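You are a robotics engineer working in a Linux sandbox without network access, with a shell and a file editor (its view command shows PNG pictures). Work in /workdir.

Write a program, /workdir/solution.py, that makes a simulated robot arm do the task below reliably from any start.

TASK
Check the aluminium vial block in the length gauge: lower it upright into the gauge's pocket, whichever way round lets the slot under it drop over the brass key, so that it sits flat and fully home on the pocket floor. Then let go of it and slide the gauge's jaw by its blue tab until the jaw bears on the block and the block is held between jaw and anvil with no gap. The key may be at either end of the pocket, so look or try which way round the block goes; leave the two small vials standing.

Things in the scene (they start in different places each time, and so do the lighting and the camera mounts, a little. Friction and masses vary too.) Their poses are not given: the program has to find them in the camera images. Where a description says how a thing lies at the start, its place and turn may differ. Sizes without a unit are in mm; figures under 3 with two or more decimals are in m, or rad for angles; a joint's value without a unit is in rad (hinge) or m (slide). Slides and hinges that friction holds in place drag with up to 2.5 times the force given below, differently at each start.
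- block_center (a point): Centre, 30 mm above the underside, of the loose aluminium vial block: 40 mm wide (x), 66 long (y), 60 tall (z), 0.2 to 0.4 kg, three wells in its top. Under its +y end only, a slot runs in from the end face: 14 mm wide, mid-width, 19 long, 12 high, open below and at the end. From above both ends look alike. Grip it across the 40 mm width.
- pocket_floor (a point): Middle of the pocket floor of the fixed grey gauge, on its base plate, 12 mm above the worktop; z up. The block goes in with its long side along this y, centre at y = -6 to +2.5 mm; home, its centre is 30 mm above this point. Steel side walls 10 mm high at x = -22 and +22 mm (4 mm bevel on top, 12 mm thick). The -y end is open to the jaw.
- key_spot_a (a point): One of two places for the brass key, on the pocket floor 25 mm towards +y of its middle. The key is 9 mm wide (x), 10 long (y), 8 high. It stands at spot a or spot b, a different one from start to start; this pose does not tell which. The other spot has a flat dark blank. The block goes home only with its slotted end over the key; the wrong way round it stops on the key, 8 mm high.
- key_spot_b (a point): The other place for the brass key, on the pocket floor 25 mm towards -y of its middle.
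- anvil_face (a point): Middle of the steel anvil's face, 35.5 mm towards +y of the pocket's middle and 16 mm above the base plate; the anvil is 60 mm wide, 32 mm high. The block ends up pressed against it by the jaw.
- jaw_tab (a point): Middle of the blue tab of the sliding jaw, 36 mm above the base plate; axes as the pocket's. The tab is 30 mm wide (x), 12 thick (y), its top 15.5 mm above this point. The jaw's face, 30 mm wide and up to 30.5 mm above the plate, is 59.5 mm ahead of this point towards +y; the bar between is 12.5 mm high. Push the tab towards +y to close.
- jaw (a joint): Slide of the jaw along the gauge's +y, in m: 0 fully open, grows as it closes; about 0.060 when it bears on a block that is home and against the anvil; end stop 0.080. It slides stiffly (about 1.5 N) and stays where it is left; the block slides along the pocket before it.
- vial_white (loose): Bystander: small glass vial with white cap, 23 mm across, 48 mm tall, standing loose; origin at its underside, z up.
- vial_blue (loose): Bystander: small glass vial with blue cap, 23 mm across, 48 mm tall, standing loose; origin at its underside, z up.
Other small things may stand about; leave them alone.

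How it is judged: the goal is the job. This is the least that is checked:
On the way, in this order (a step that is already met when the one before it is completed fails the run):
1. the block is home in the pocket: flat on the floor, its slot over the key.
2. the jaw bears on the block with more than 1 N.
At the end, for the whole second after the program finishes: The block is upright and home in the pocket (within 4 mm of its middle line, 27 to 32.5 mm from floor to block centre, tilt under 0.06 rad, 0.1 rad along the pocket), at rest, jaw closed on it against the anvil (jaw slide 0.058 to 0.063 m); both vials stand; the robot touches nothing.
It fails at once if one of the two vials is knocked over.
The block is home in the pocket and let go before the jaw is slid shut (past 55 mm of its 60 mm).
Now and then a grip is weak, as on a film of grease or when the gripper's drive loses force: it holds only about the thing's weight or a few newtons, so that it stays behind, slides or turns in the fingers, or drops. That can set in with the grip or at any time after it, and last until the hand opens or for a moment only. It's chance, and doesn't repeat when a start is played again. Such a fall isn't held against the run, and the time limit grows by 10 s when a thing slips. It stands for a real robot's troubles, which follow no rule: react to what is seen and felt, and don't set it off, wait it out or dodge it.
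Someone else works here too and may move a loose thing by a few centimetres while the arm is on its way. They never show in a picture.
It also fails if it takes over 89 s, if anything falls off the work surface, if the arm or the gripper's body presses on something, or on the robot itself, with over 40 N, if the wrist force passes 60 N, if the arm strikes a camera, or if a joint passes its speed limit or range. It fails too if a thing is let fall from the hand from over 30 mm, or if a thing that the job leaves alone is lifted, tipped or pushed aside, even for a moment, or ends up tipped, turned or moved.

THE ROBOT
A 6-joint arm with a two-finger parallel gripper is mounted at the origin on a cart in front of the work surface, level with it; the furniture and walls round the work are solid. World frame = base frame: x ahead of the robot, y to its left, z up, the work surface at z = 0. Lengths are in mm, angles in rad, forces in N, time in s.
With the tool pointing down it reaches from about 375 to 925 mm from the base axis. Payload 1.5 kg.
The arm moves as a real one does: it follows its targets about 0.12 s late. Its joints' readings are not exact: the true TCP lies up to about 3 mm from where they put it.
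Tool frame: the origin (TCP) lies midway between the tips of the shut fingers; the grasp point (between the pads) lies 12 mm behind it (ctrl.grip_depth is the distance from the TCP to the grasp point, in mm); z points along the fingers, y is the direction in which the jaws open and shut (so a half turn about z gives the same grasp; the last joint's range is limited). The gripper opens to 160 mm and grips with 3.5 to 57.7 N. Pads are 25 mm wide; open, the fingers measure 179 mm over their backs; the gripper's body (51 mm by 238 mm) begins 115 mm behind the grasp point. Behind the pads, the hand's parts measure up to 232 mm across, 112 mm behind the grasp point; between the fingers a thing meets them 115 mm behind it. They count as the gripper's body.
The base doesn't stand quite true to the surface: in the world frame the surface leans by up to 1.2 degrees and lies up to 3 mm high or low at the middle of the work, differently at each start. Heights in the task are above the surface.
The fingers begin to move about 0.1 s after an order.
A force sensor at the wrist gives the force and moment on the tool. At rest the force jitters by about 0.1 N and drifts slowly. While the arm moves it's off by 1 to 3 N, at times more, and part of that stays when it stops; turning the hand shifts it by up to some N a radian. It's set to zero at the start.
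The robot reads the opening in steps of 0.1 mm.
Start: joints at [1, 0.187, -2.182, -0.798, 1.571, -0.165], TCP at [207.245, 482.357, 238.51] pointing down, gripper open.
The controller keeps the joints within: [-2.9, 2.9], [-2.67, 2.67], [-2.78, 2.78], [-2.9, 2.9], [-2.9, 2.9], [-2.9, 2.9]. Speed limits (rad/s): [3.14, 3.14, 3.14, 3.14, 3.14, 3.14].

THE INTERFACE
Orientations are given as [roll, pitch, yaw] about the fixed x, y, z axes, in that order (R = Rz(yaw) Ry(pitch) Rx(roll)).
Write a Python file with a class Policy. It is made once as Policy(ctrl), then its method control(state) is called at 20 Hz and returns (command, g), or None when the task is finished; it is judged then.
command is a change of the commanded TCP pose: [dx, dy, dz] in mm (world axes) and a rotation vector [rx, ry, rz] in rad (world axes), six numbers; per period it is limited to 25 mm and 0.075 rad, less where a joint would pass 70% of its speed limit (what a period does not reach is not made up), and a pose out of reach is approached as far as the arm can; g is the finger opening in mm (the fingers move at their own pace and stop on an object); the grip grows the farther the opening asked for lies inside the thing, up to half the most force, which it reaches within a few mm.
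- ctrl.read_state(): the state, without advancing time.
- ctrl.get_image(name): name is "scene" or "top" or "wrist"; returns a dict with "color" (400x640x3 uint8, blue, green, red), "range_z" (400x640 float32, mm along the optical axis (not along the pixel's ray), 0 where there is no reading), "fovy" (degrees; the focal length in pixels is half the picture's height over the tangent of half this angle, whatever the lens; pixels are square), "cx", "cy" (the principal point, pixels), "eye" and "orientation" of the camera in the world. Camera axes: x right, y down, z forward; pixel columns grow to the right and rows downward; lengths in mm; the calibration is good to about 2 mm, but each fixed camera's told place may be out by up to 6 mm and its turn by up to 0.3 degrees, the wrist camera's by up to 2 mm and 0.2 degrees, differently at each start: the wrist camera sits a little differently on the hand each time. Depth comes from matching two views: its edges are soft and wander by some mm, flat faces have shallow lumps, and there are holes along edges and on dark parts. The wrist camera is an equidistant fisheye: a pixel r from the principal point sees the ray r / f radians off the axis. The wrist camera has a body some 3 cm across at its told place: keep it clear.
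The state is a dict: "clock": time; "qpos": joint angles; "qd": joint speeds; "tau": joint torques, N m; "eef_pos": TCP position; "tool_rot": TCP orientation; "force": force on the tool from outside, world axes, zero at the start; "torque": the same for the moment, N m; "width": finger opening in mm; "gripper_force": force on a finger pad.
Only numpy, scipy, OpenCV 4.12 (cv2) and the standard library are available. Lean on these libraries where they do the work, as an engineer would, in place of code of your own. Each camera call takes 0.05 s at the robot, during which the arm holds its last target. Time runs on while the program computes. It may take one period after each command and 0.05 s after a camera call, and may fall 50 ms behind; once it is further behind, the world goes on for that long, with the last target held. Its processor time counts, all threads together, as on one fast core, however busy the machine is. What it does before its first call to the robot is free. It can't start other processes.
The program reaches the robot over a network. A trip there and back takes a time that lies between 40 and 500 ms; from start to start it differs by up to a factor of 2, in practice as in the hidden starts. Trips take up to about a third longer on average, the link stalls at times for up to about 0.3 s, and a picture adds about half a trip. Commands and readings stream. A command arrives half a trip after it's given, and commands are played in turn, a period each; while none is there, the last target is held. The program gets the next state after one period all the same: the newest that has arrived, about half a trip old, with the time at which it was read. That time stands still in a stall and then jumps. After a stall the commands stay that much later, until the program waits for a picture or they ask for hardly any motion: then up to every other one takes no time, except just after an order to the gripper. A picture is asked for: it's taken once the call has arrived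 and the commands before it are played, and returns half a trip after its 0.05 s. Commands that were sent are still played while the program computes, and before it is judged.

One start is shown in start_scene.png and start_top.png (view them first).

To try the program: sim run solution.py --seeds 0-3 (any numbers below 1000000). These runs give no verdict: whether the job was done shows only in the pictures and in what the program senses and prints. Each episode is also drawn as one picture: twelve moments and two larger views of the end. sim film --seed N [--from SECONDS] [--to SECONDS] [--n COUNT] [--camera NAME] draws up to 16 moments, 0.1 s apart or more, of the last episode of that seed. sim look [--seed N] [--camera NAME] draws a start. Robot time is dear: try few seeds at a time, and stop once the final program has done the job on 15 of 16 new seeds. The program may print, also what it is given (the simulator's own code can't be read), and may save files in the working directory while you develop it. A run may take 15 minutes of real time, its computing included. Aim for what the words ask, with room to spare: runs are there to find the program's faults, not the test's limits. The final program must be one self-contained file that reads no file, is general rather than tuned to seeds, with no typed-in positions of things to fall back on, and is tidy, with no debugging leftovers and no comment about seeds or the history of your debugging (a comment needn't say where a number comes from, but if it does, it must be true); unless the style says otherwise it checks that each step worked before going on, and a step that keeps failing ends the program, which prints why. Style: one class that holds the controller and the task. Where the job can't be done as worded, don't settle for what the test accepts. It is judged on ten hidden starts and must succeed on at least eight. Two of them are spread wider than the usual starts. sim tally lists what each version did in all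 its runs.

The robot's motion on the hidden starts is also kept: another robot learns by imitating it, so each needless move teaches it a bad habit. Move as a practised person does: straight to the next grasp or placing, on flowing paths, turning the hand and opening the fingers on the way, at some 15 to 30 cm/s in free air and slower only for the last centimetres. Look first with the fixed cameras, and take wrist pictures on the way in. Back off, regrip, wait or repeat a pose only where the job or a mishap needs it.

View /workdir/start_scene.png

View /workdir/start_top.png

```bash
cd /workdir; ls -la; sim --help; sim run --help; sim look --help; sim film --help; nproc; python3 -V
```

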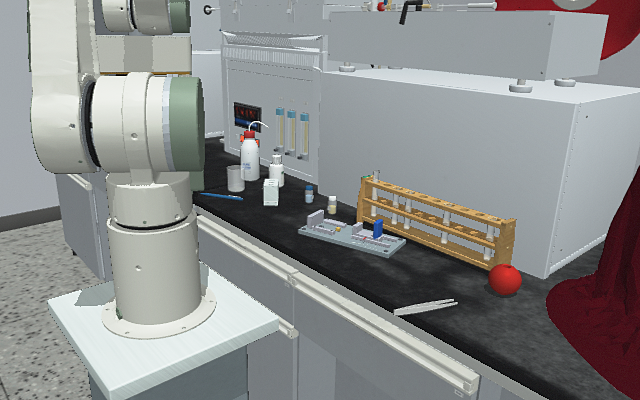

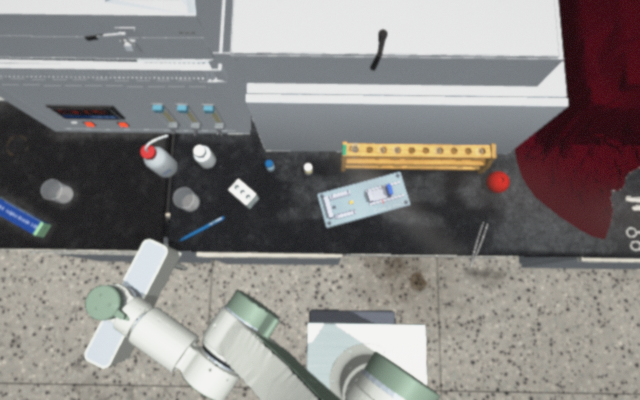

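```text
total 752
drwxr-xr-x  3 agent agent   4096 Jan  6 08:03 .
drwxr-xr-x 23 root  root    4096 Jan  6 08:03 ..
drwxr-xr-x  2 agent agent   4096 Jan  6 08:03 pics
-rw-r--r--  1 agent agent 388695 Jan  1  1970 start_scene.png
-rw-r--r--  1 agent agent 365583 Jan  1  1970 start_top.png
usage: sim [-h] {run,look,film,tally} ...

positional arguments:
  {run,look,film,tally}

options:
  -h, --help            show this help message and exit
usage: sim run [-h] [--seeds SEEDS] [--film] program

positional arguments:
  program

options:
  -h, --help     show this help message and exit
  --seeds SEEDS
  --film
usage: sim look [-h] [--seed SEED] [--camera CAMERA]

options:
  -h, --help       show this help message and exit
  --seed SEED
  --camera CAMERA
usage: sim film [-h] [--seed SEED] [--from START] [--to STOP] [--n N]
                [--camera CAMERA]

options:
  -h, --help       show this help message and exit
  --seed SEED
  --from START
  --to STOP
  --n N
  --camera CAMERA
4
Python 3.13.15
```

```bash
cd /workdir; for s in 1 2 3 4 5 6; do sim look --seed $s --camera top; done; sim look --seed 1 --camera wrist; sim look --seed 1; ls -la pics; python3 -c "import scipy, cv2, numpy; print(scipy.__version__, cv2.__version__); import matplotlib"
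```

```text
picture: /workdir/pics/look_1.png
picture: /workdir/pics/look_2.png
picture: /workdir/pics/look_3.png
picture: /workdir/pics/look_4.png
picture: /workdir/pics/look_5.png
picture: /workdir/pics/look_6.png
picture: /workdir/pics/look_7.png
picture: /workdir/pics/look_8.png
total 3012
drwxr-xr-x 2 agent agent   4096 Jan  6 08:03 .
drwxr-xr-x 3 agent agent   4096 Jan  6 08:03 ..
-rw-r--r-- 1 agent agent 368428 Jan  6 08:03 look_1.png
-rw-r--r-- 1 agent agent 374761 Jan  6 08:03 look_2.png
-rw-r--r-- 1 agent agent 366904 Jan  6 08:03 look_3.png
-rw-r--r-- 1 agent agent 371201 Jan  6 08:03 look_4.png
-rw-r--r-- 1 agent agent 371578 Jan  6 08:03 look_5.png
-rw-r--r-- 1 agent agent 364902 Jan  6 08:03 look_6.png
-rw-r--r-- 1 agent agent 457078 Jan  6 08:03 look_7.png
-rw-r--r-- 1 agent agent 386889 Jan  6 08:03 look_8.png
1.16.1 4.12.0
Traceback (most recent call last):
  File "<string>", line 1, in <module>
    import scipy, cv2, numpy; print(scipy.__version__, cv2.__version__); import matplotlib
                                                                         ^^^^^^^^^^^^^^^^^
ModuleNotFoundError: No module named 'matplotlib'
```

```bash
cd /workdir; python3 -c "
import cv2,numpy as np
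I=[cv2.imread(f'pics/look_{i}.png') for i in range(1,9)]
print([i.shape for i in I])
cv2.imwrite('m.png',np.vstack([np.hstack(I[i:i+2]) for i in range(0,8,2)]))"
```

View /workdir/m.png

```text
[(400, 640, 3), (400, 640, 3), (400, 640, 3), (400, 640, 3), (400, 640, 3), (400, 640, 3), (400, 640, 3), (400, 640, 3)]
```

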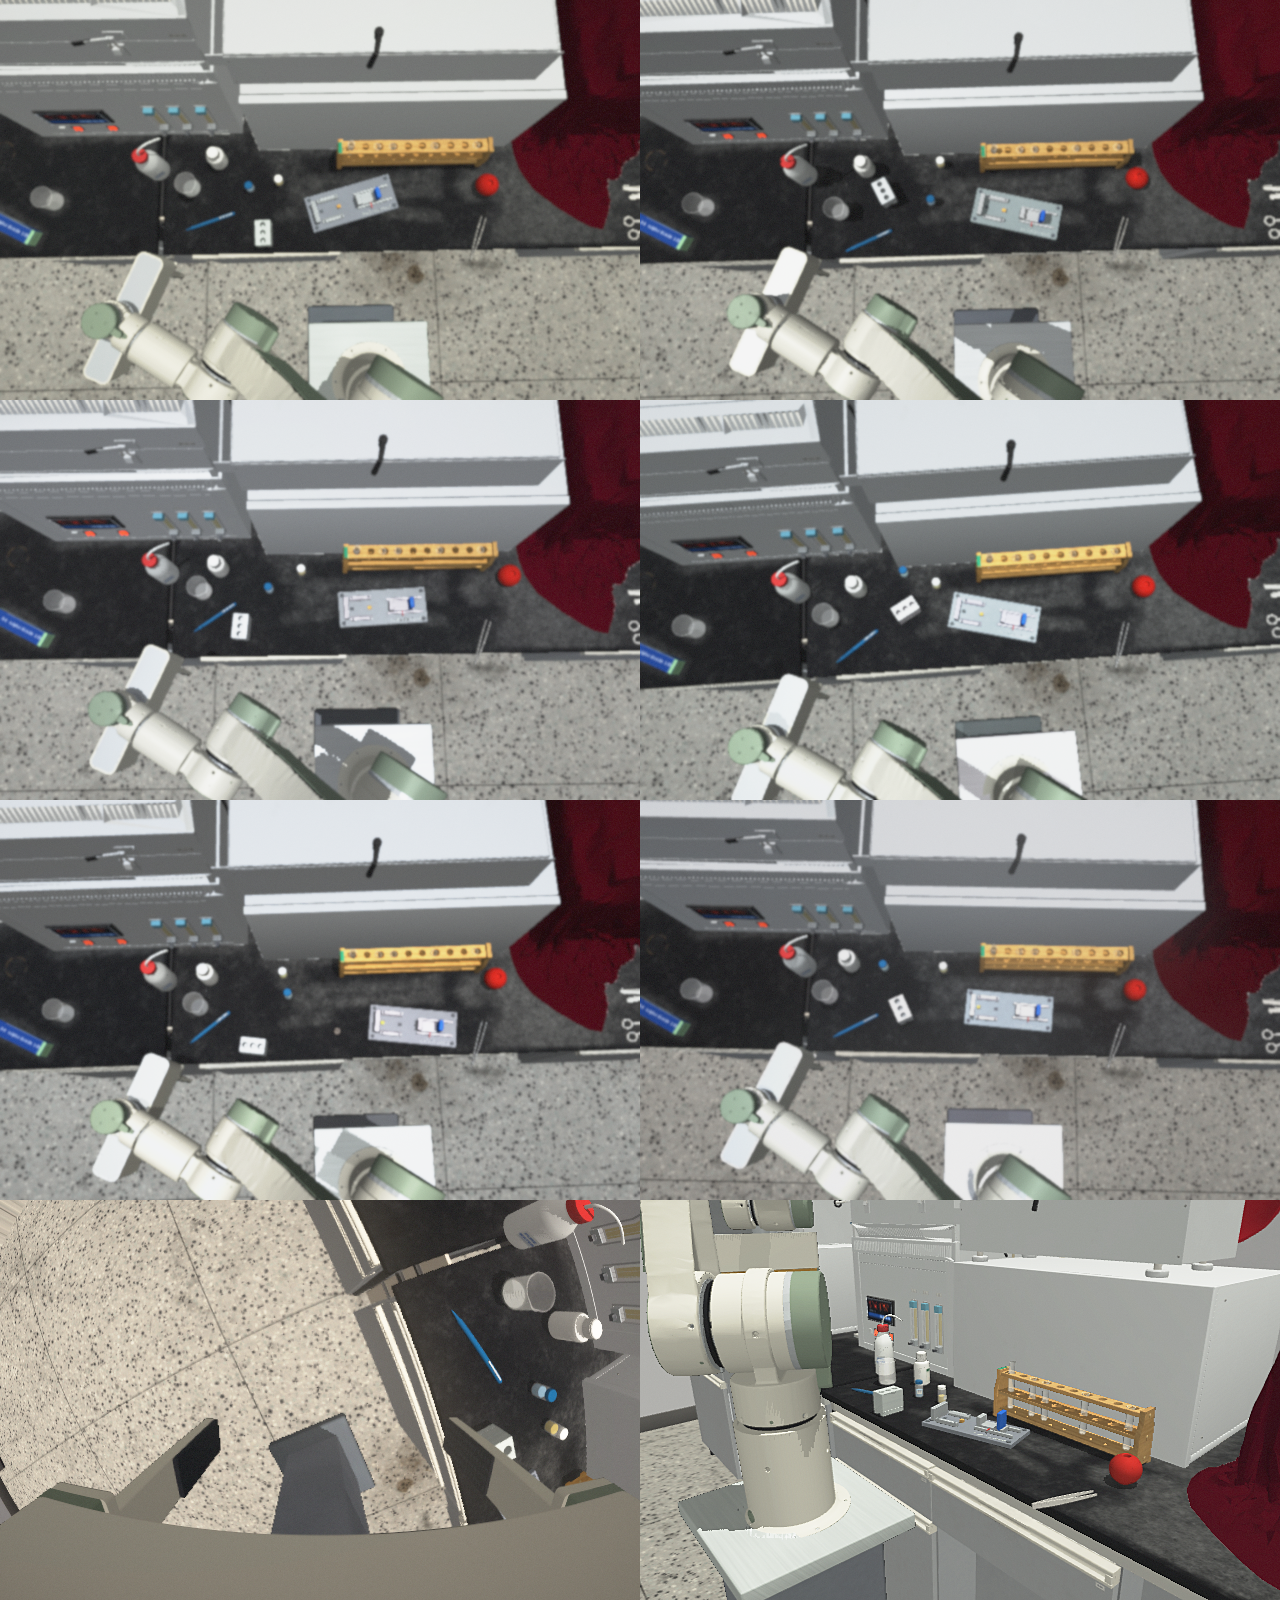

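```bash
cd /workdir; mkdir -p data; cat > cap.py <<'E'
import pickle,time,os,glob,numpy as np
class Policy:
    def __init__(s,ctrl):
        s.c=ctrl
    def control(s,st):
        print(st, s.c.grip_depth, [a for a in dir(s.c) if a[0]!='_'])
        d={'st':st}
        for n in ('top','scene','wrist'):
            d[n]=s.c.get_image(n); print(n,{k:v for k,v in d[n].items() if k not in('color','range_z')}, s.c.read_state()['clock'])
        pickle.dump(d,open('/workdir/data/cap_%d.pkl'%len(glob.glob('/workdir/data/cap_*')),'wb'))
        return None
E
sim run cap.py --seeds 0-0; sim run cap.py --seeds 1-1|tail -3; ls data
```

```text
seed 0: ran (1.93 s)
  peaks (forces smoothed over 0.04 s; joint_speed as a share of its limit): {'wrist_N': 0.13, 'joint_speed': 0.0}
  printed:
    {'clock': 0.0, 'qpos': array([ 0.99981131,  0.187066  , -2.18962567, -0.79194713,  1.57089342,
           -0.16520425]), 'qd': array([ 2.14220348e-04,  5.83642011e-06, -1.82662135e-03, -7.66966150e-05,
           -1.23014122e-03, -8.25790150e-05]), 'tau': array([-1.98925572e-01, -3.50097221e+01,  1.95415000e+01, -4.98053379e+00,
           -1.99921616e-02,  1.55214225e-03]), 'eef_pos': array([204.08607384, 477.49676635, 233.75018234]), 'tool_rot': array([-3.1392029 ,  0.01374233,  1.1650313 ]), 'force': array([0., 0., 0.]), 'torque': array([-7.85358480e-05, -1.10502447e-03,  6.68440795e-04]), 'gripper_force': 0.0, 'width': 160.00799999999998} 11.5 ['MotionError', 'get_image', 'grip_depth', 'read_state']
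    top {'fovy': 44.671979522737914, 'cx': 322.3624238032283, 'cy': 199.74818032514634, 'eye': array([ 242.35404518,  126.38488821, 1351.42843588]), 'orientation': array([-2.94078309,  0.01008528, -1.57545237])} 0.15
    scene {'fovy': 43.08452711807016, 'cx': 318.3438649206843, 'cy': 194.58517271080558, 'eye': array([-313.93360467, -805.37408039,  472.49851347]), 'orientation': array([-1.89709991,  0.03871696, -0.72922204])} 0.3667
    wrist {'fovy': 65.70646984690485, 'cx': 323.56170882249853, 'cy': 196.2016398890709, 'eye': array([228.17277418, 551.35381731, 430.9907392 ]), 'orientation': array([ 2.88890185,  0.00315418, -0.40609153])} 0.575
1 run
    scene {'fovy': 43.08452711807016, 'cx': 318.3438649206843, 'cy': 194.58517271080558, 'eye': array([-289.81991238, -781.13895693,  496.42277453]), 'orientation': array([-1.91828248,  0.01515686, -0.72666218])} 0.3167
    wrist {'fovy': 65.70646984690485, 'cx': 323.56170882249853, 'cy': 196.2016398890709, 'eye': array([228.07003566, 551.34640539, 430.90243494]), 'orientation': array([ 2.88870734,  0.00327037, -0.40596544])} 0.5167
1 run
cap_0.pkl
cap_1.pkl
```

```bash
cd /workdir; sim run cap.py --seeds 2-9 >/dev/null; cat > u.py <<'E'
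import pickle,numpy as np,cv2
from scipy.spatial.transform import Rotation as Rot
def load(n): return pickle.load(open(f'/workdir/data/{n}.pkl','rb'))
def cloud(im,fish=False):
    f=200/np.tan(np.radians(im['fovy']/2))
    u,v=np.meshgrid(np.arange(640)-im['cx'],np.arange(400)-im['cy'])
    x,y=u/f,v/f
    if fish:
        r=np.hypot(x,y); k=np.tan(np.minimum(r,1.5))/np.maximum(r,1e-9); x,y=x*k,y*k
    z=im['range_z']
    P=np.stack([x*z,y*z,z],-1)@Rot.from_euler('xyz',im['orientation']).as_matrix().T+im['eye']
    P[z<=0]=np.nan
    return P
def hm(z,a,b):
    c=cv2.applyColorMap(np.clip(np.nan_to_num((z-a)/(b-a))*255,0,255).astype(np.uint8),cv2.COLORMAP_TURBO); c[np.isnan(z)]=0; return c
E
python3 -c "
from u import *
rows=[]
for i in (0,2):
    d=load(f'cap_{i}');im=d['top'];P=cloud(im)
    s=np.s_[110:270,130:520]
    rows+=[cv2.resize(x[s],None,fx=3,fy=3,interpolation=0) for x in (im['color'],hm(P[...,2],-15,90))]
cv2.imwrite('m.png',np.vstack(rows))
rows=[]
for i in range(10):
    d=load(f'cap_{i}');im=d['scene'];P=cloud(im)
    s=np.s_[150:270,200:440]
    rows+=[cv2.resize(im['color'][s],None,fx=3,fy=3,interpolation=cv2.INTER_CUBIC)]
cv2.imwrite('m2.png',np.vstack([np.hstack(rows[i:i+2]) for i in range(0,10,2)]))
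st=d['st'];R=Rot.from_euler('xyz',st['tool_rot']).as_matrix();w=d['wrist']
print(R.round(3),R.T@(w['eye']-st['eef_pos']),(R.T@Rot.from_euler('xyz',w['orientation']).as_matrix()).round(3))
"
```

View /workdir/m.png

View /workdir/m2.png

```text
[[ 0.395  0.919 -0.003]
 [ 0.919 -0.395 -0.005]
 [-0.006 -0.001 -1.   ]] [  74.70353945   -7.48333525 -198.26174512] [[-0.    -0.972 -0.237]
 [ 1.    -0.    -0.001]
 [ 0.001 -0.237  0.972]]
```

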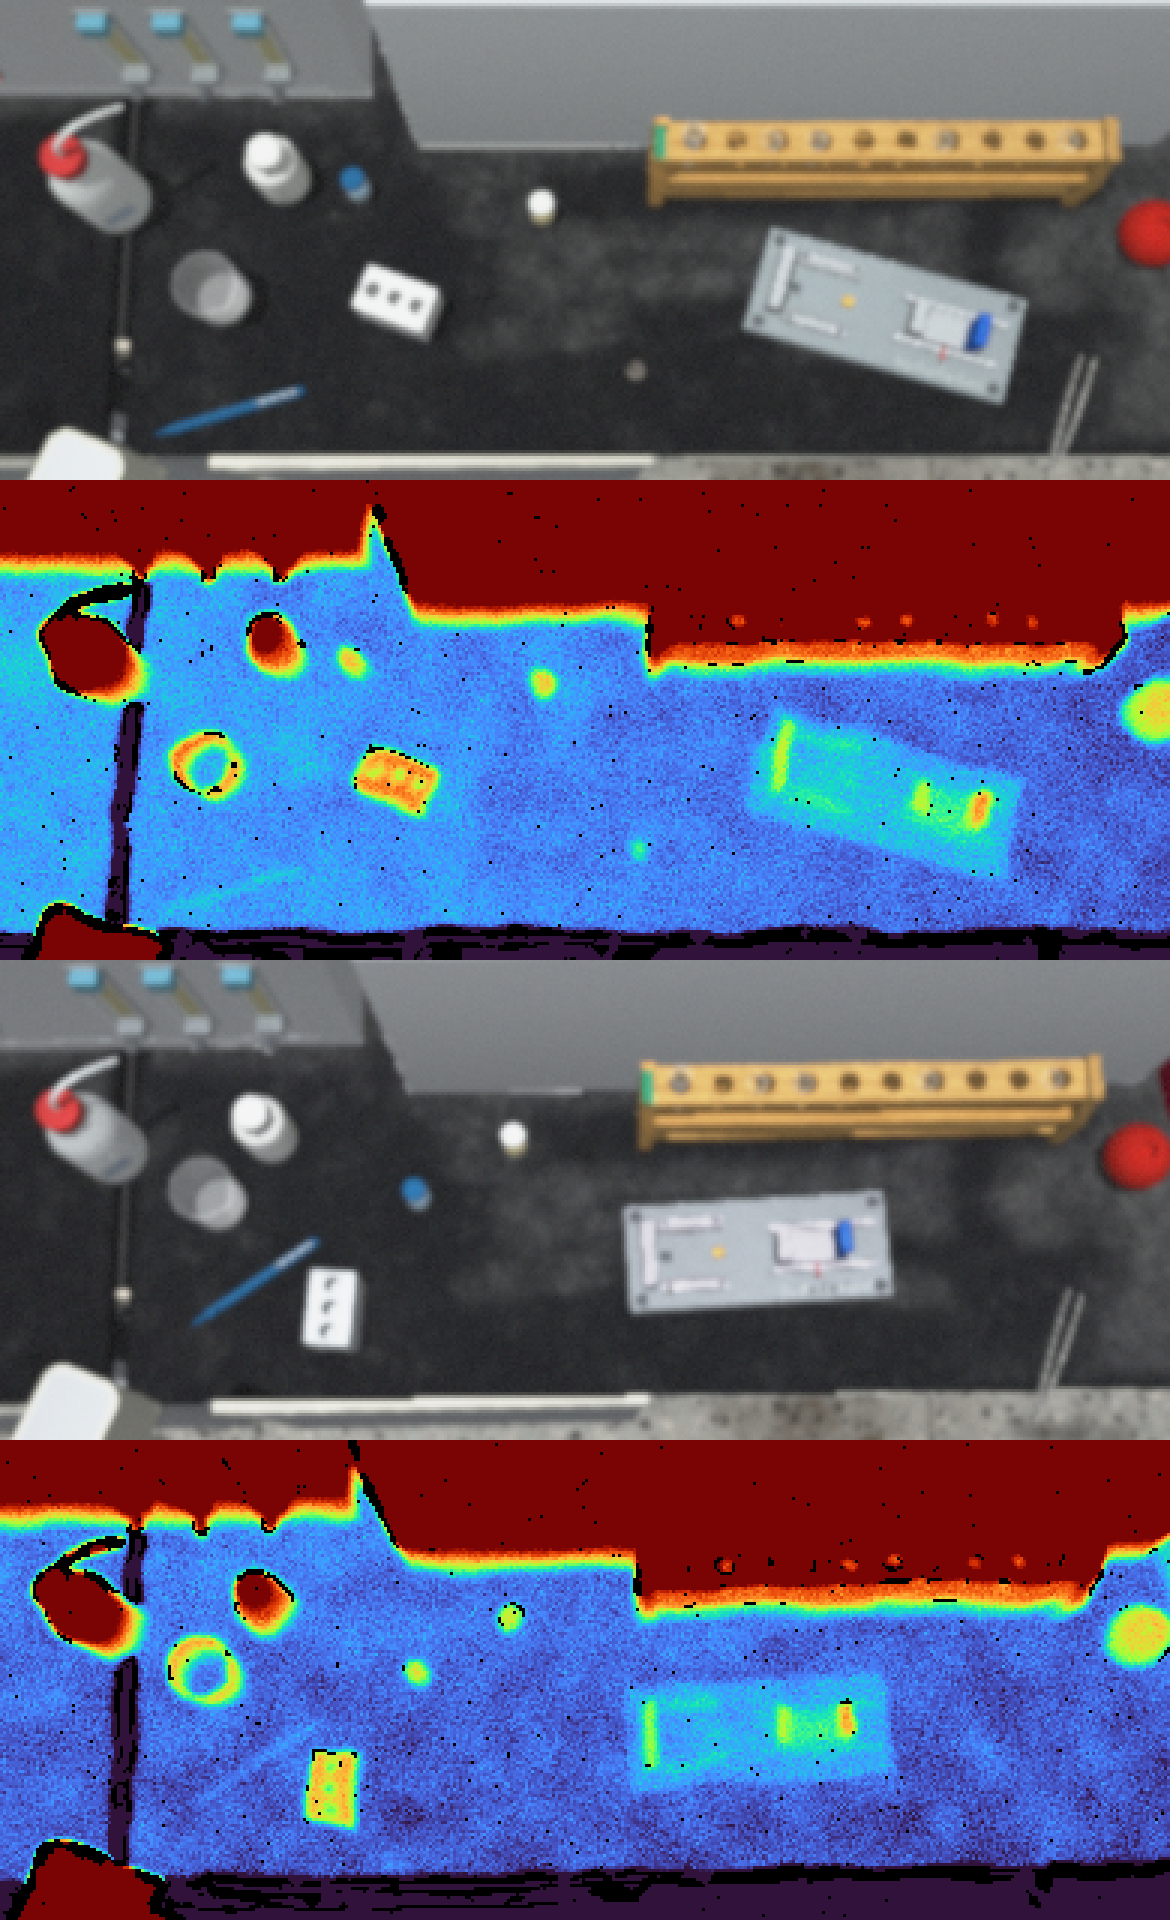

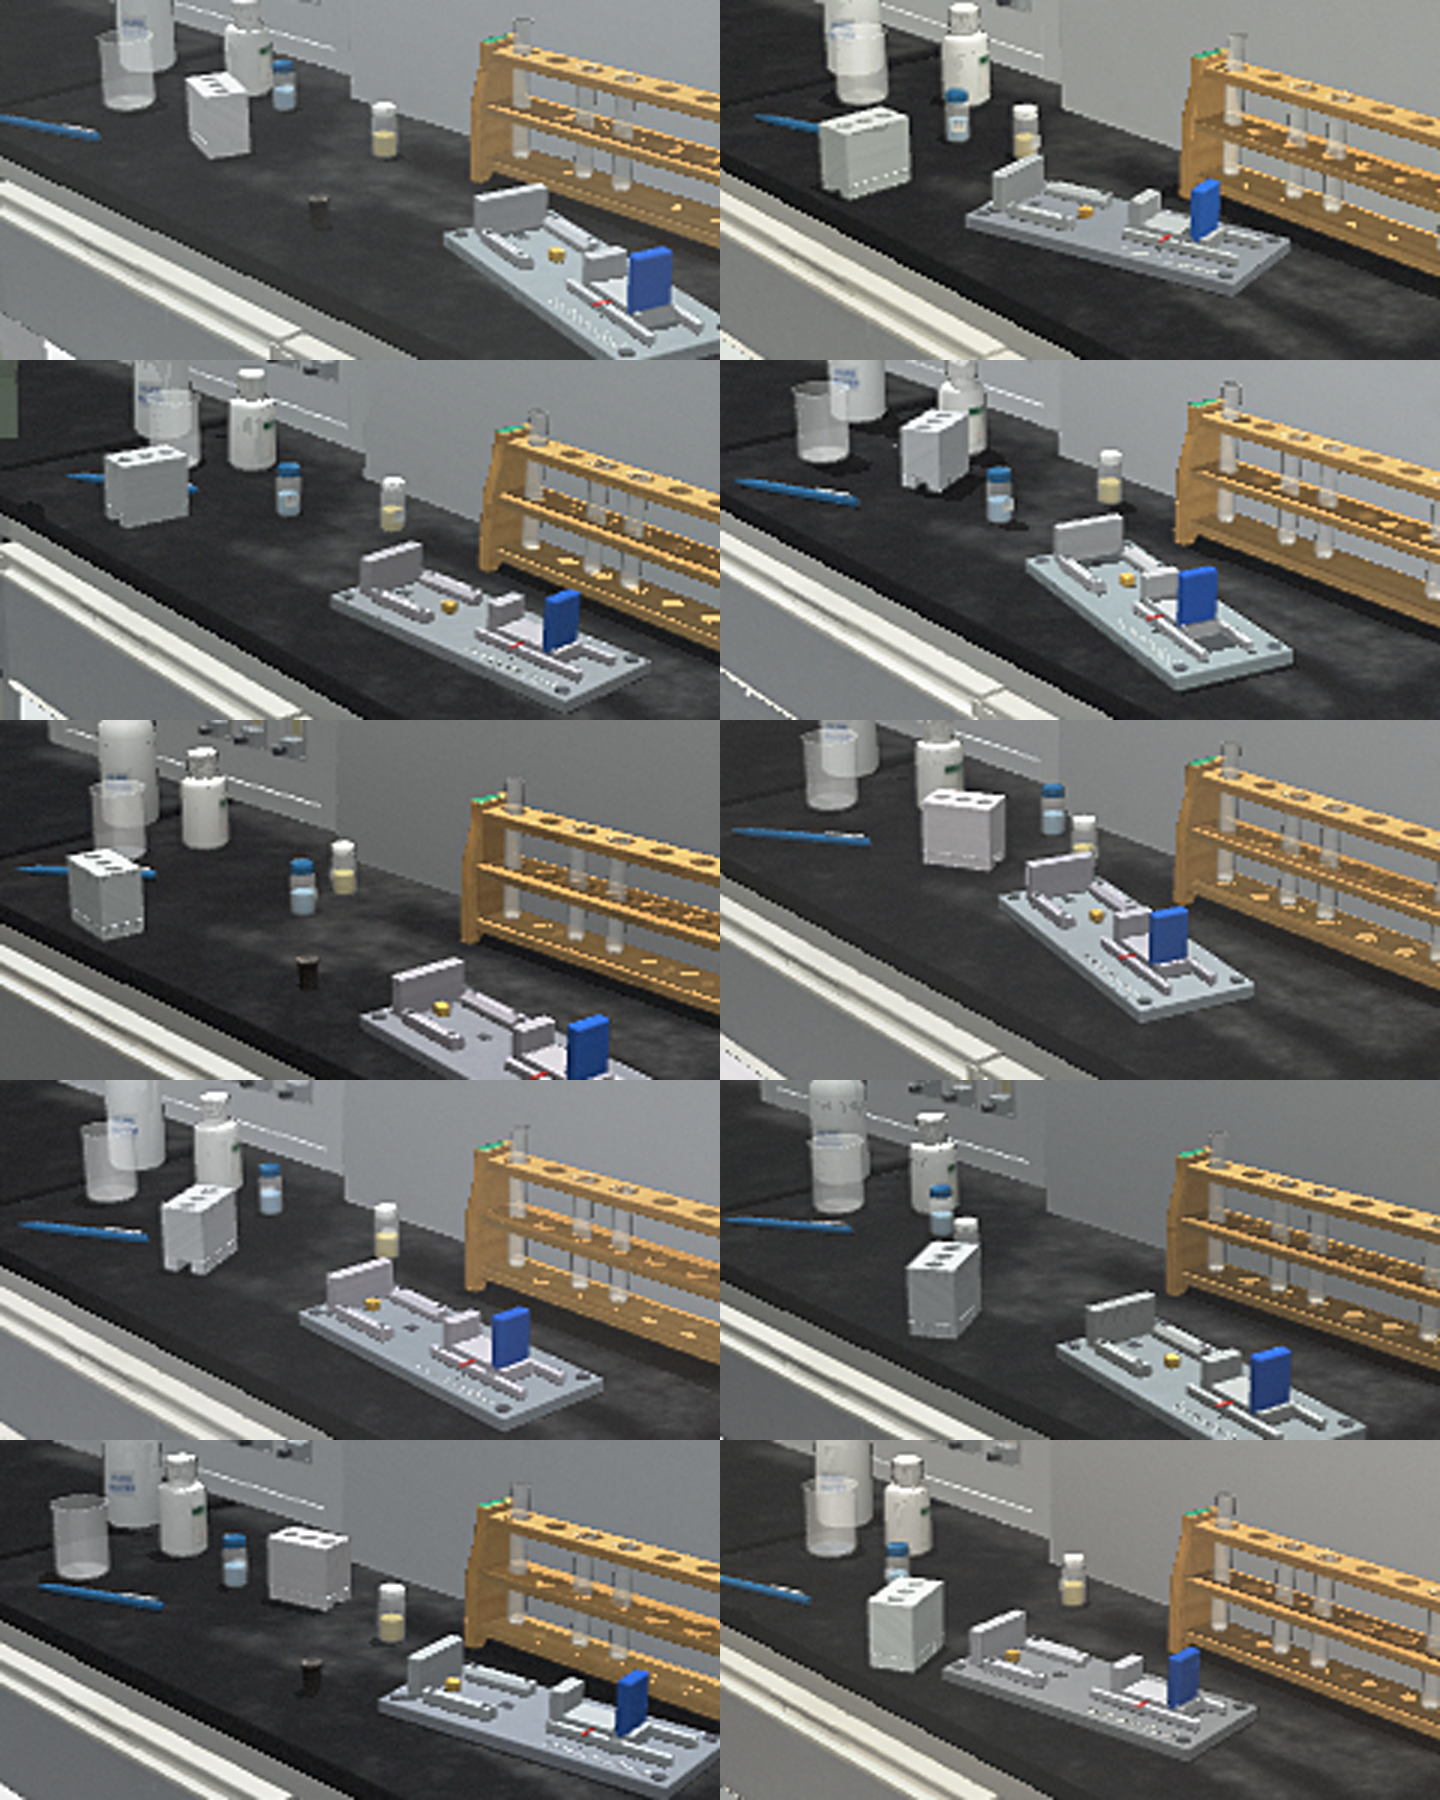

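```bash
cd /workdir; python3 -c "
from u import *
rows=[]
for i in (0,3,8):
    d=load(f'cap_{i}')
    P=np.vstack([cloud(d['top']).reshape(-1,3),cloud(d['scene']).reshape(-1,3)]);P=P[np.isfinite(P[:,0])]
    r=((950-P[:,0])/4).astype(int);c=((700-P[:,1])/4).astype(int);ok=(r>=0)&(r<160)&(c>=0)&(c<300)
    H=np.full((160,300),-999.);np.maximum.at(H,(r[ok],c[ok]),P[ok,2]);H[H==-999]=np.nan
    I=cv2.resize(hm(H,-20,400),None,fx=4,fy=4,interpolation=0)
    for x in range(400,950,100): cv2.line(I,(0,950-x),(1200,950-x),(255,255,255));cv2.putText(I,str(x),(0,950-x),0,.5,(255,255,255))
    for y in range(-400,700,100): cv2.line(I,(700-y,0),(700-y,640),(255,255,255));cv2.putText(I,str(y),(700-y,630),0,.5,(255,255,255))
    rows.append(I)
    for y in (400,250,150,0): print(y,H[::-1,(700-y)//4][50:140:3].round())
cv2.imwrite('m.png',np.vstack(rows))
rows=[load(f'cap_{i}')['wrist']['color'][100:400,340:] for i in range(10)]
cv2.imwrite('m2.png',np.vstack([np.hstack(rows[i:i+5]) for i in range(0,10,5)]))
"
```

View /workdir/m.png

View /workdir/m2.png

```text
400 [ 13.  10.   8.   7.  10.   4.  76.  96.  65.  13.   3.   6.   4. 232.
 478. 628. 629. 640.  nan  nan  nan  nan  nan  nan  nan  nan  nan  nan
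  nan  nan]
250 [  8.   6.  11.   7.  10.   9.   9.  12.   0.   1. 378. 380. 517. 530.
 532. 531. 532. 532. 531. 533. 530. 532. 533. 538.  nan  nan  nan  nan
  nan  nan]
150 [  8.   5.   7.   8.  14.  11.  13.   9.   8.   8. 370. 377. 522. 531.
 531. 531. 530. 530. 530. 529. 532. 528. 531. 531.  nan  nan  nan 373.
  nan 372.]
0 [  2.   7.   2.  -3.   3.   3. 120. 120.  99. 121. 372. 368. 507. 532.
 532. 549. 546. 534. 530. 529. 530. 530. 529. 531.  nan  nan 372. 371.
  nan  nan]
400 [  7.   5.  nan  15.   9.  74. 103. 110. 104.  70.   8.   5. 217. 405.
 625. 630. 632. 637.  nan  nan  nan  nan  nan  nan  nan  nan  nan  nan
  nan  nan]
250 [  7.   5.   7.   5.   3.   4.   6.   4.   1. 199. 375. 377. 524. 533.
 533. 536. 532. 532. 533. 532. 532. 534. 532. 533. 371.  nan  nan  nan
  nan  nan]
150 [ -0.   2.   6.   9.   6.   7.   9.   3.   7. 264. 371. 372. 514. 528.
 532. 531. 531. 533. 532. 535. 533. 531. 532. 531.  nan  nan  nan  nan
  nan 373.]
0 [ 16.  -2.  -1.   6.   3.   5.  66. 108.  99. 336. 368. 370. 519. 529.
 531. 545. 541. 531. 530. 529. 529. 530. 529.  nan  nan  nan  nan  nan
  nan  nan]
400 [  5.   6.   3.   3.  -4.  -0.  -6.  -4.  -2.  -6.  -4.  -6. 133. 230.
 533. 534. 615. 616.  nan  nan  nan  nan  nan  nan  nan  nan  nan  nan
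  nan  nan]
250 [  6.   9.  64.  64.  61.  59.  47.  nan   9. 278. 362. 369. 513. 404.
 524. 524. 524. 523. 524. 527. 523. 525. 525. 525.  nan 539.  nan  nan
  nan  nan]
150 [  9.  -0.  21.   1.  -4.  14.   3.   6.   6. 362. 369. 366. 492. 518.
 523. 526. 527. 523. 525. 526. 525. 525. 525. 525. 522.  nan  nan  nan
  nan  nan]
0 [ 21.  19.   9.   3.   0.   9. 118. 120. 120. 225. 356. 373. 513. 521.
 526. 526. 523. 526. 525. 525. 524. 524. 524. 525. 525. 524. 370.  nan
  nan  nan]
```

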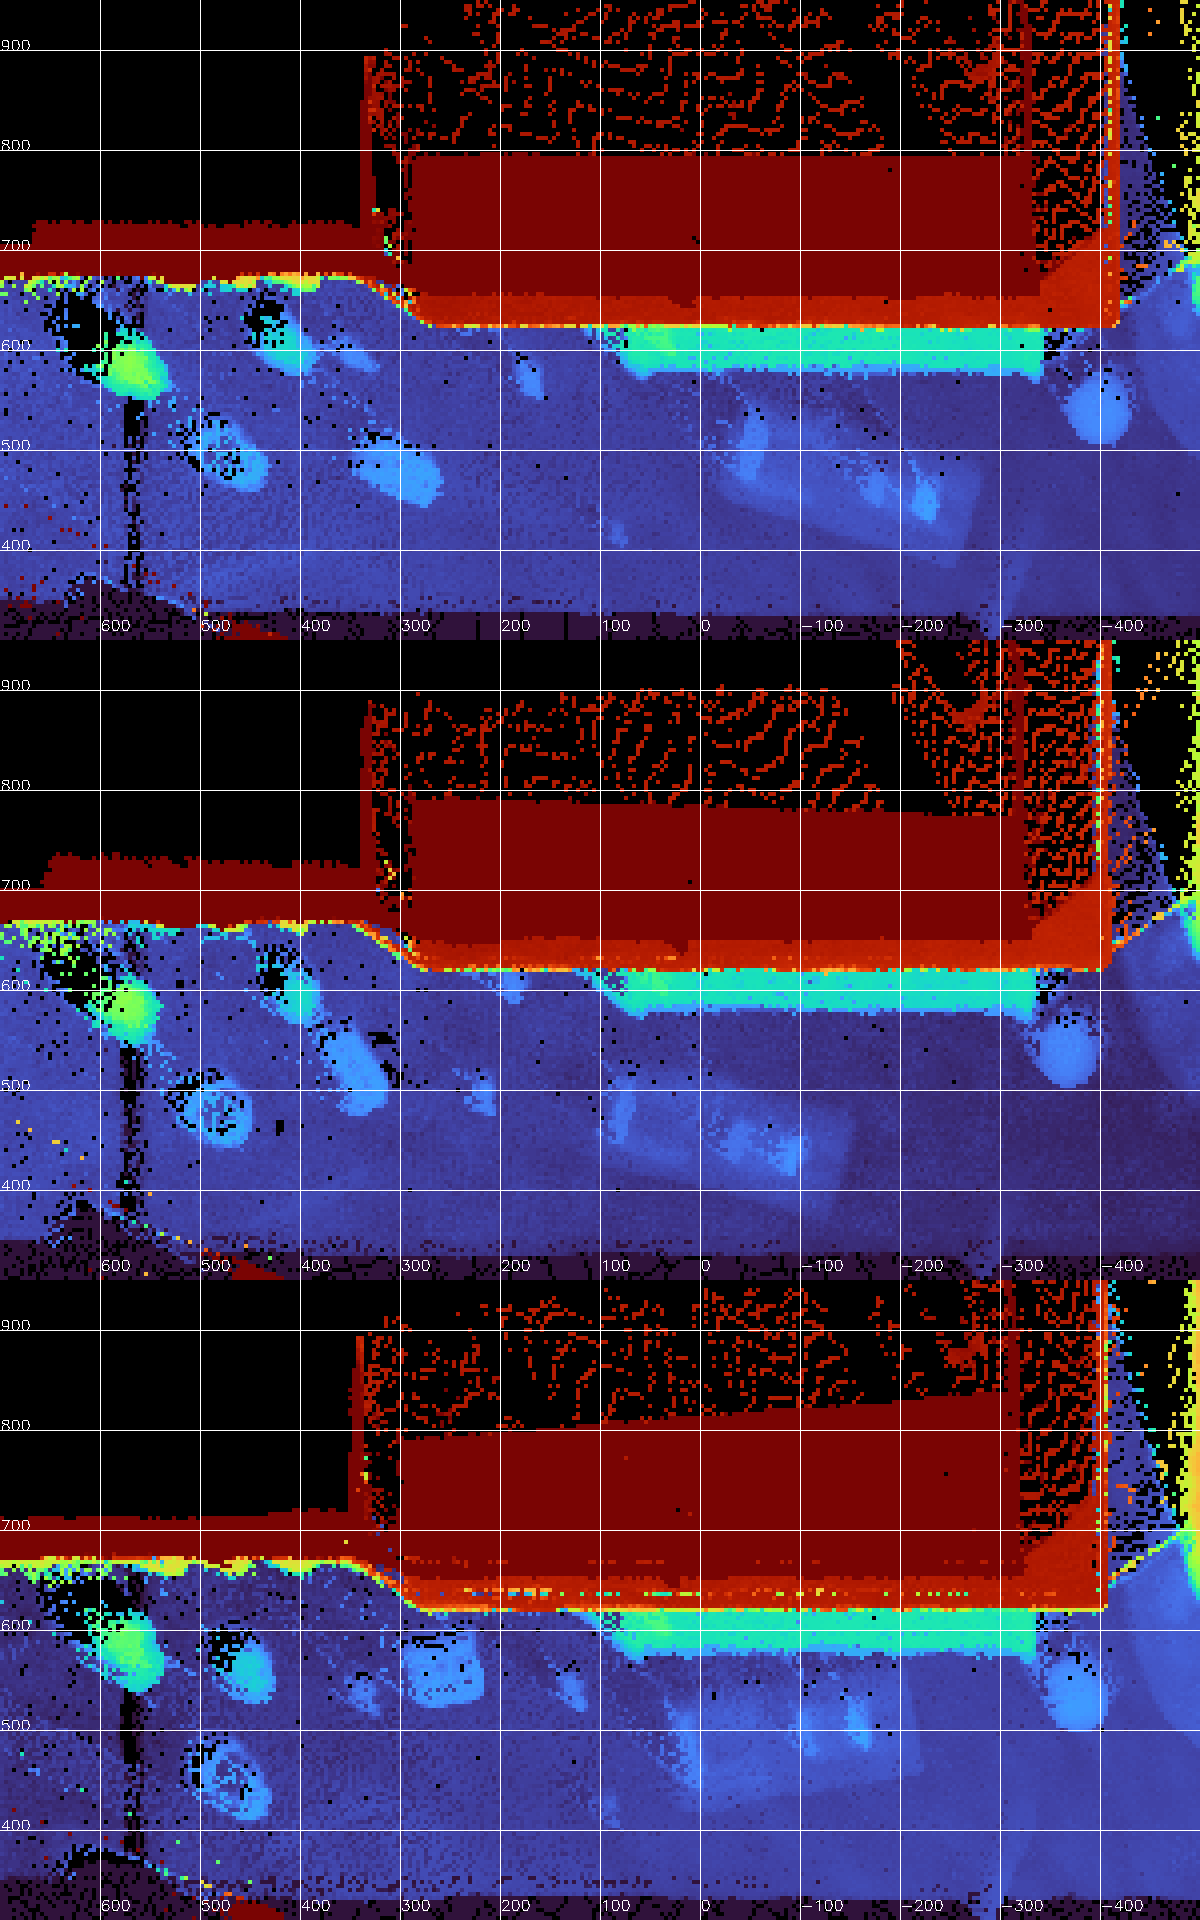

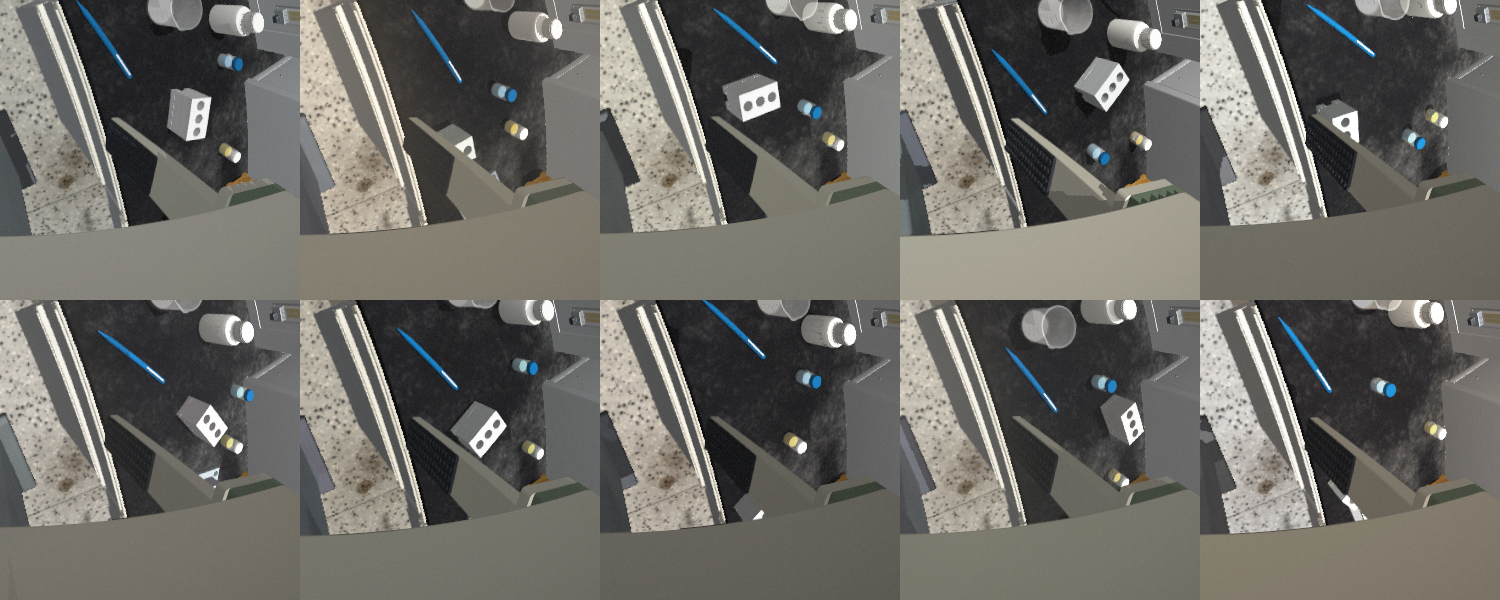

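```bash
cd /workdir; sim run cap.py --seeds 10-23 >/dev/null; cat > t1.py <<'E'
from u import *
from scipy import ndimage as ndi
from scipy.spatial import cKDTree
def plane(P):
    Q=P[np.isfinite(P[...,0])]; Q=Q[(abs(Q[:,2])<25)&(Q[:,0]>300)&(np.hypot(Q[:,0],Q[:,1])<750)][::3]
    A=np.c_[Q[:,:2],np.ones(len(Q))];k=np.ones(len(Q),bool)
    for t in (10,6,5,4,4):
        c=np.linalg.lstsq(A[k],Q[k,2],rcond=None)[0];k=abs(A@c-Q[:,2])<t
    return c
def onplane(im,P,c,h,m):
    f=200/np.tan(np.radians(im['fovy']/2));v,u=np.nonzero(m)
    d=np.c_[(u-im['cx'])/f,(v-im['cy'])/f,np.ones(len(u))]@Rot.from_euler('xyz',im['orientation']).as_matrix().T
    n=np.array([-c[0],-c[1],1]);t=(c[2]+h-n@im['eye'])/(d@n);return im['eye']+d*t[:,None]
if __name__=='__main__':
  for i in range(24):
    d=load(f'cap_{i}');im=d['top'];P=cloud(im);c=plane(P);H=P[...,2]-P[...,0]*c[0]-P[...,1]*c[1]-c[2]
    hsv=cv2.cvtColor(im['color'],cv2.COLOR_BGR2HSV)
    W=P[(H>200)&(H<340)&(P[...,0]>560)&(abs(P[...,1])<250)];wall=np.median(W[:,0])
    s=f'{i} tilt {np.degrees(c[:2]).round(2)} wall {wall:.0f} '
    m=ndi.binary_fill_holes(ndi.binary_closing((H>45)&(H<75)&(hsv[...,1]<60)&(hsv[...,2]>150)));L,n=ndi.label(m)
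    for k in range(1,n+1):
        mm=L==k
        if not 150<mm.sum()<600: continue
        Q=onplane(im,P,c,60,mm);(x,y),(a,b),t=cv2.minAreaRect(Q[:,:2].astype('f4'))
        if a<b:a,b,t=b,a,t+90
        if 55<a<80 and 30<b<50: 
            tt=np.radians(t);s+=f'B {x:.0f} {y:.0f} {t:.0f} ({a:.0f} {b:.0f}) ext {x+119*abs(np.sin(tt))+25*abs(np.cos(tt)):.0f} '
    m=ndi.binary_fill_holes((np.nan_to_num(H,nan=10)>0)&(np.nan_to_num(H,nan=10)<70)&(hsv[...,2]>110)&((hsv[...,1]<70)|(abs(hsv[...,0]-110.)<15)));L,n=ndi.label(ndi.binary_opening(m,iterations=2))
    for k in range(1,n+1):
        mm=L==k
        if not 2000<mm.sum()<4000: continue
        Q=onplane(im,P,c,12,mm);(x,y),(a,b),t=cv2.minAreaRect(Q[:,:2].astype('f4'))
        if a<b:a,b,t=b,a,t+90
        tt=np.radians(t);px=x+62*np.cos(tt)
        s+=f'G {x:.0f} {y:.0f} {t:.0f} ({a:.0f} {b:.0f}) pocket x {px:.0f} ext {px+119*abs(np.sin(tt))+25*abs(np.cos(tt)):.0f}'
    print(s)
E
python3 t1.py
```

```text
0 tilt [0.02 0.65] wall 635 B 480 302 68 (65 40) ext 599 G 473 -146 73 (249 104) pocket x 490 ext 612
1 tilt [-0.76  0.08] wall 632 B 389 282 0 (64 40) ext 414 G 471 42 105 (247 102) pocket x 455 ext 576
2 tilt [1.12 0.09] wall 626 B 417 350 1 (64 38) ext 444 G 474 -42 93 (250 104) pocket x 471 ext 591G 53 -28 89 (348 186) pocket x 54 ext 173
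3 tilt [0.4  0.93] wall 634 B 521 342 32 (66 35) ext 605 G 456 -24 76 (248 103) pocket x 471 ext 592
4 tilt [-0.01  0.92] wall 630 B 380 318 80 (63 39) ext 502 G 423 -129 82 (249 104) pocket x 431 ext 552G 61 13 91 (320 184) pocket x 60 ext 179
5 tilt [-0.55 -0.18] wall 629 B 499 273 119 (63 40) ext 615 G 465 32 75 (250 105) pocket x 481 ext 602
6 tilt [-0.73  0.04] wall 634 B 454 287 23 (66 37) ext 524 G 464 -14 86 (249 104) pocket x 468 ext 589
7 tilt [0.91 0.93] wall 631 B 395 152 31 (64 37) ext 477 G 442 -96 81 (250 104) pocket x 453 ext 574
8 tilt [-0.53 -0.47] wall 642 B 562 255 102 (63 40) ext 684 G 501 -91 99 (249 104) pocket x 490 ext 612
9 tilt [-0.45 -0.05] wall 633 B 394 207 30 (66 33) ext 475 G 454 34 100 (250 104) pocket x 443 ext 565G 63 -11 93 (340 177) pocket x 60 ext 180
10 tilt [ 0.24 -0.46] wall 622 B 416 140 177 (68 32) ext 447 G 399 -81 73 (253 112) pocket x 417 ext 538G 68 17 94 (327 144) pocket x 63 ext 183
11 tilt [ 1.16 -0.43] wall 626 B 480 328 1 (64 39) ext 506 G 450 27 79 (250 104) pocket x 462 ext 583
12 tilt [-0.61  0.66] wall 635 B 423 225 120 (59 40) ext 538 G 491 -144 78 (248 103) pocket x 504 ext 625
13 tilt [-0.64  0.3 ] wall 637 B 512 321 120 (61 43) ext 628 G 428 -148 82 (249 104) pocket x 437 ext 558
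14 tilt [ 0.57 -0.47] wall 628 B 439 326 148 (64 43) ext 522 G 448 -99 103 (248 103) pocket x 435 ext 556
15 tilt [-0.18  1.04] wall 630 B 435 179 156 (65 37) ext 506 G 441 -90 74 (249 103) pocket x 458 ext 579G 58 -12 93 (264 143) pocket x 55 ext 175
16 tilt [0.13 0.92] wall 624 B 530 350 124 (60 40) ext 643 G 407 -133 85 (248 103) pocket x 412 ext 533G 48 29 94 (348 169) pocket x 43 ext 164
17 tilt [ 0.18 -0.74] wall 628 B 513 391 2 (68 42) ext 542 G 478 -94 85 (249 104) pocket x 484 ext 605
18 tilt [1.27 0.3 ] wall 629 B 467 416 74 (65 41) ext 588 G 486 -131 76 (248 104) pocket x 501 ext 622
19 tilt [0.82 0.7 ] wall 632 B 475 343 87 (67 41) ext 595 G 450 -19 75 (248 102) pocket x 466 ext 588G 62 9 90 (385 175) pocket x 62 ext 181
20 tilt [-0.76 -0.35] wall 640 B 455 287 152 (65 37) ext 532 G 448 -111 76 (249 103) pocket x 463 ext 584
21 tilt [ 0.78 -0.94] wall 625 B 392 152 179 (65 38) ext 419 G 465 -145 91 (248 104) pocket x 464 ext 583
22 tilt [-0.06 -0.29] wall 632 B 423 140 169 (68 38) ext 471 G 479 -122 95 (250 105) pocket x 473 ext 594
23 tilt [ 0.5 -0.6] wall 628 B 561 275 57 (68 39) ext 675 G 439 -15 76 (247 102) pocket x 454 ext 575
```

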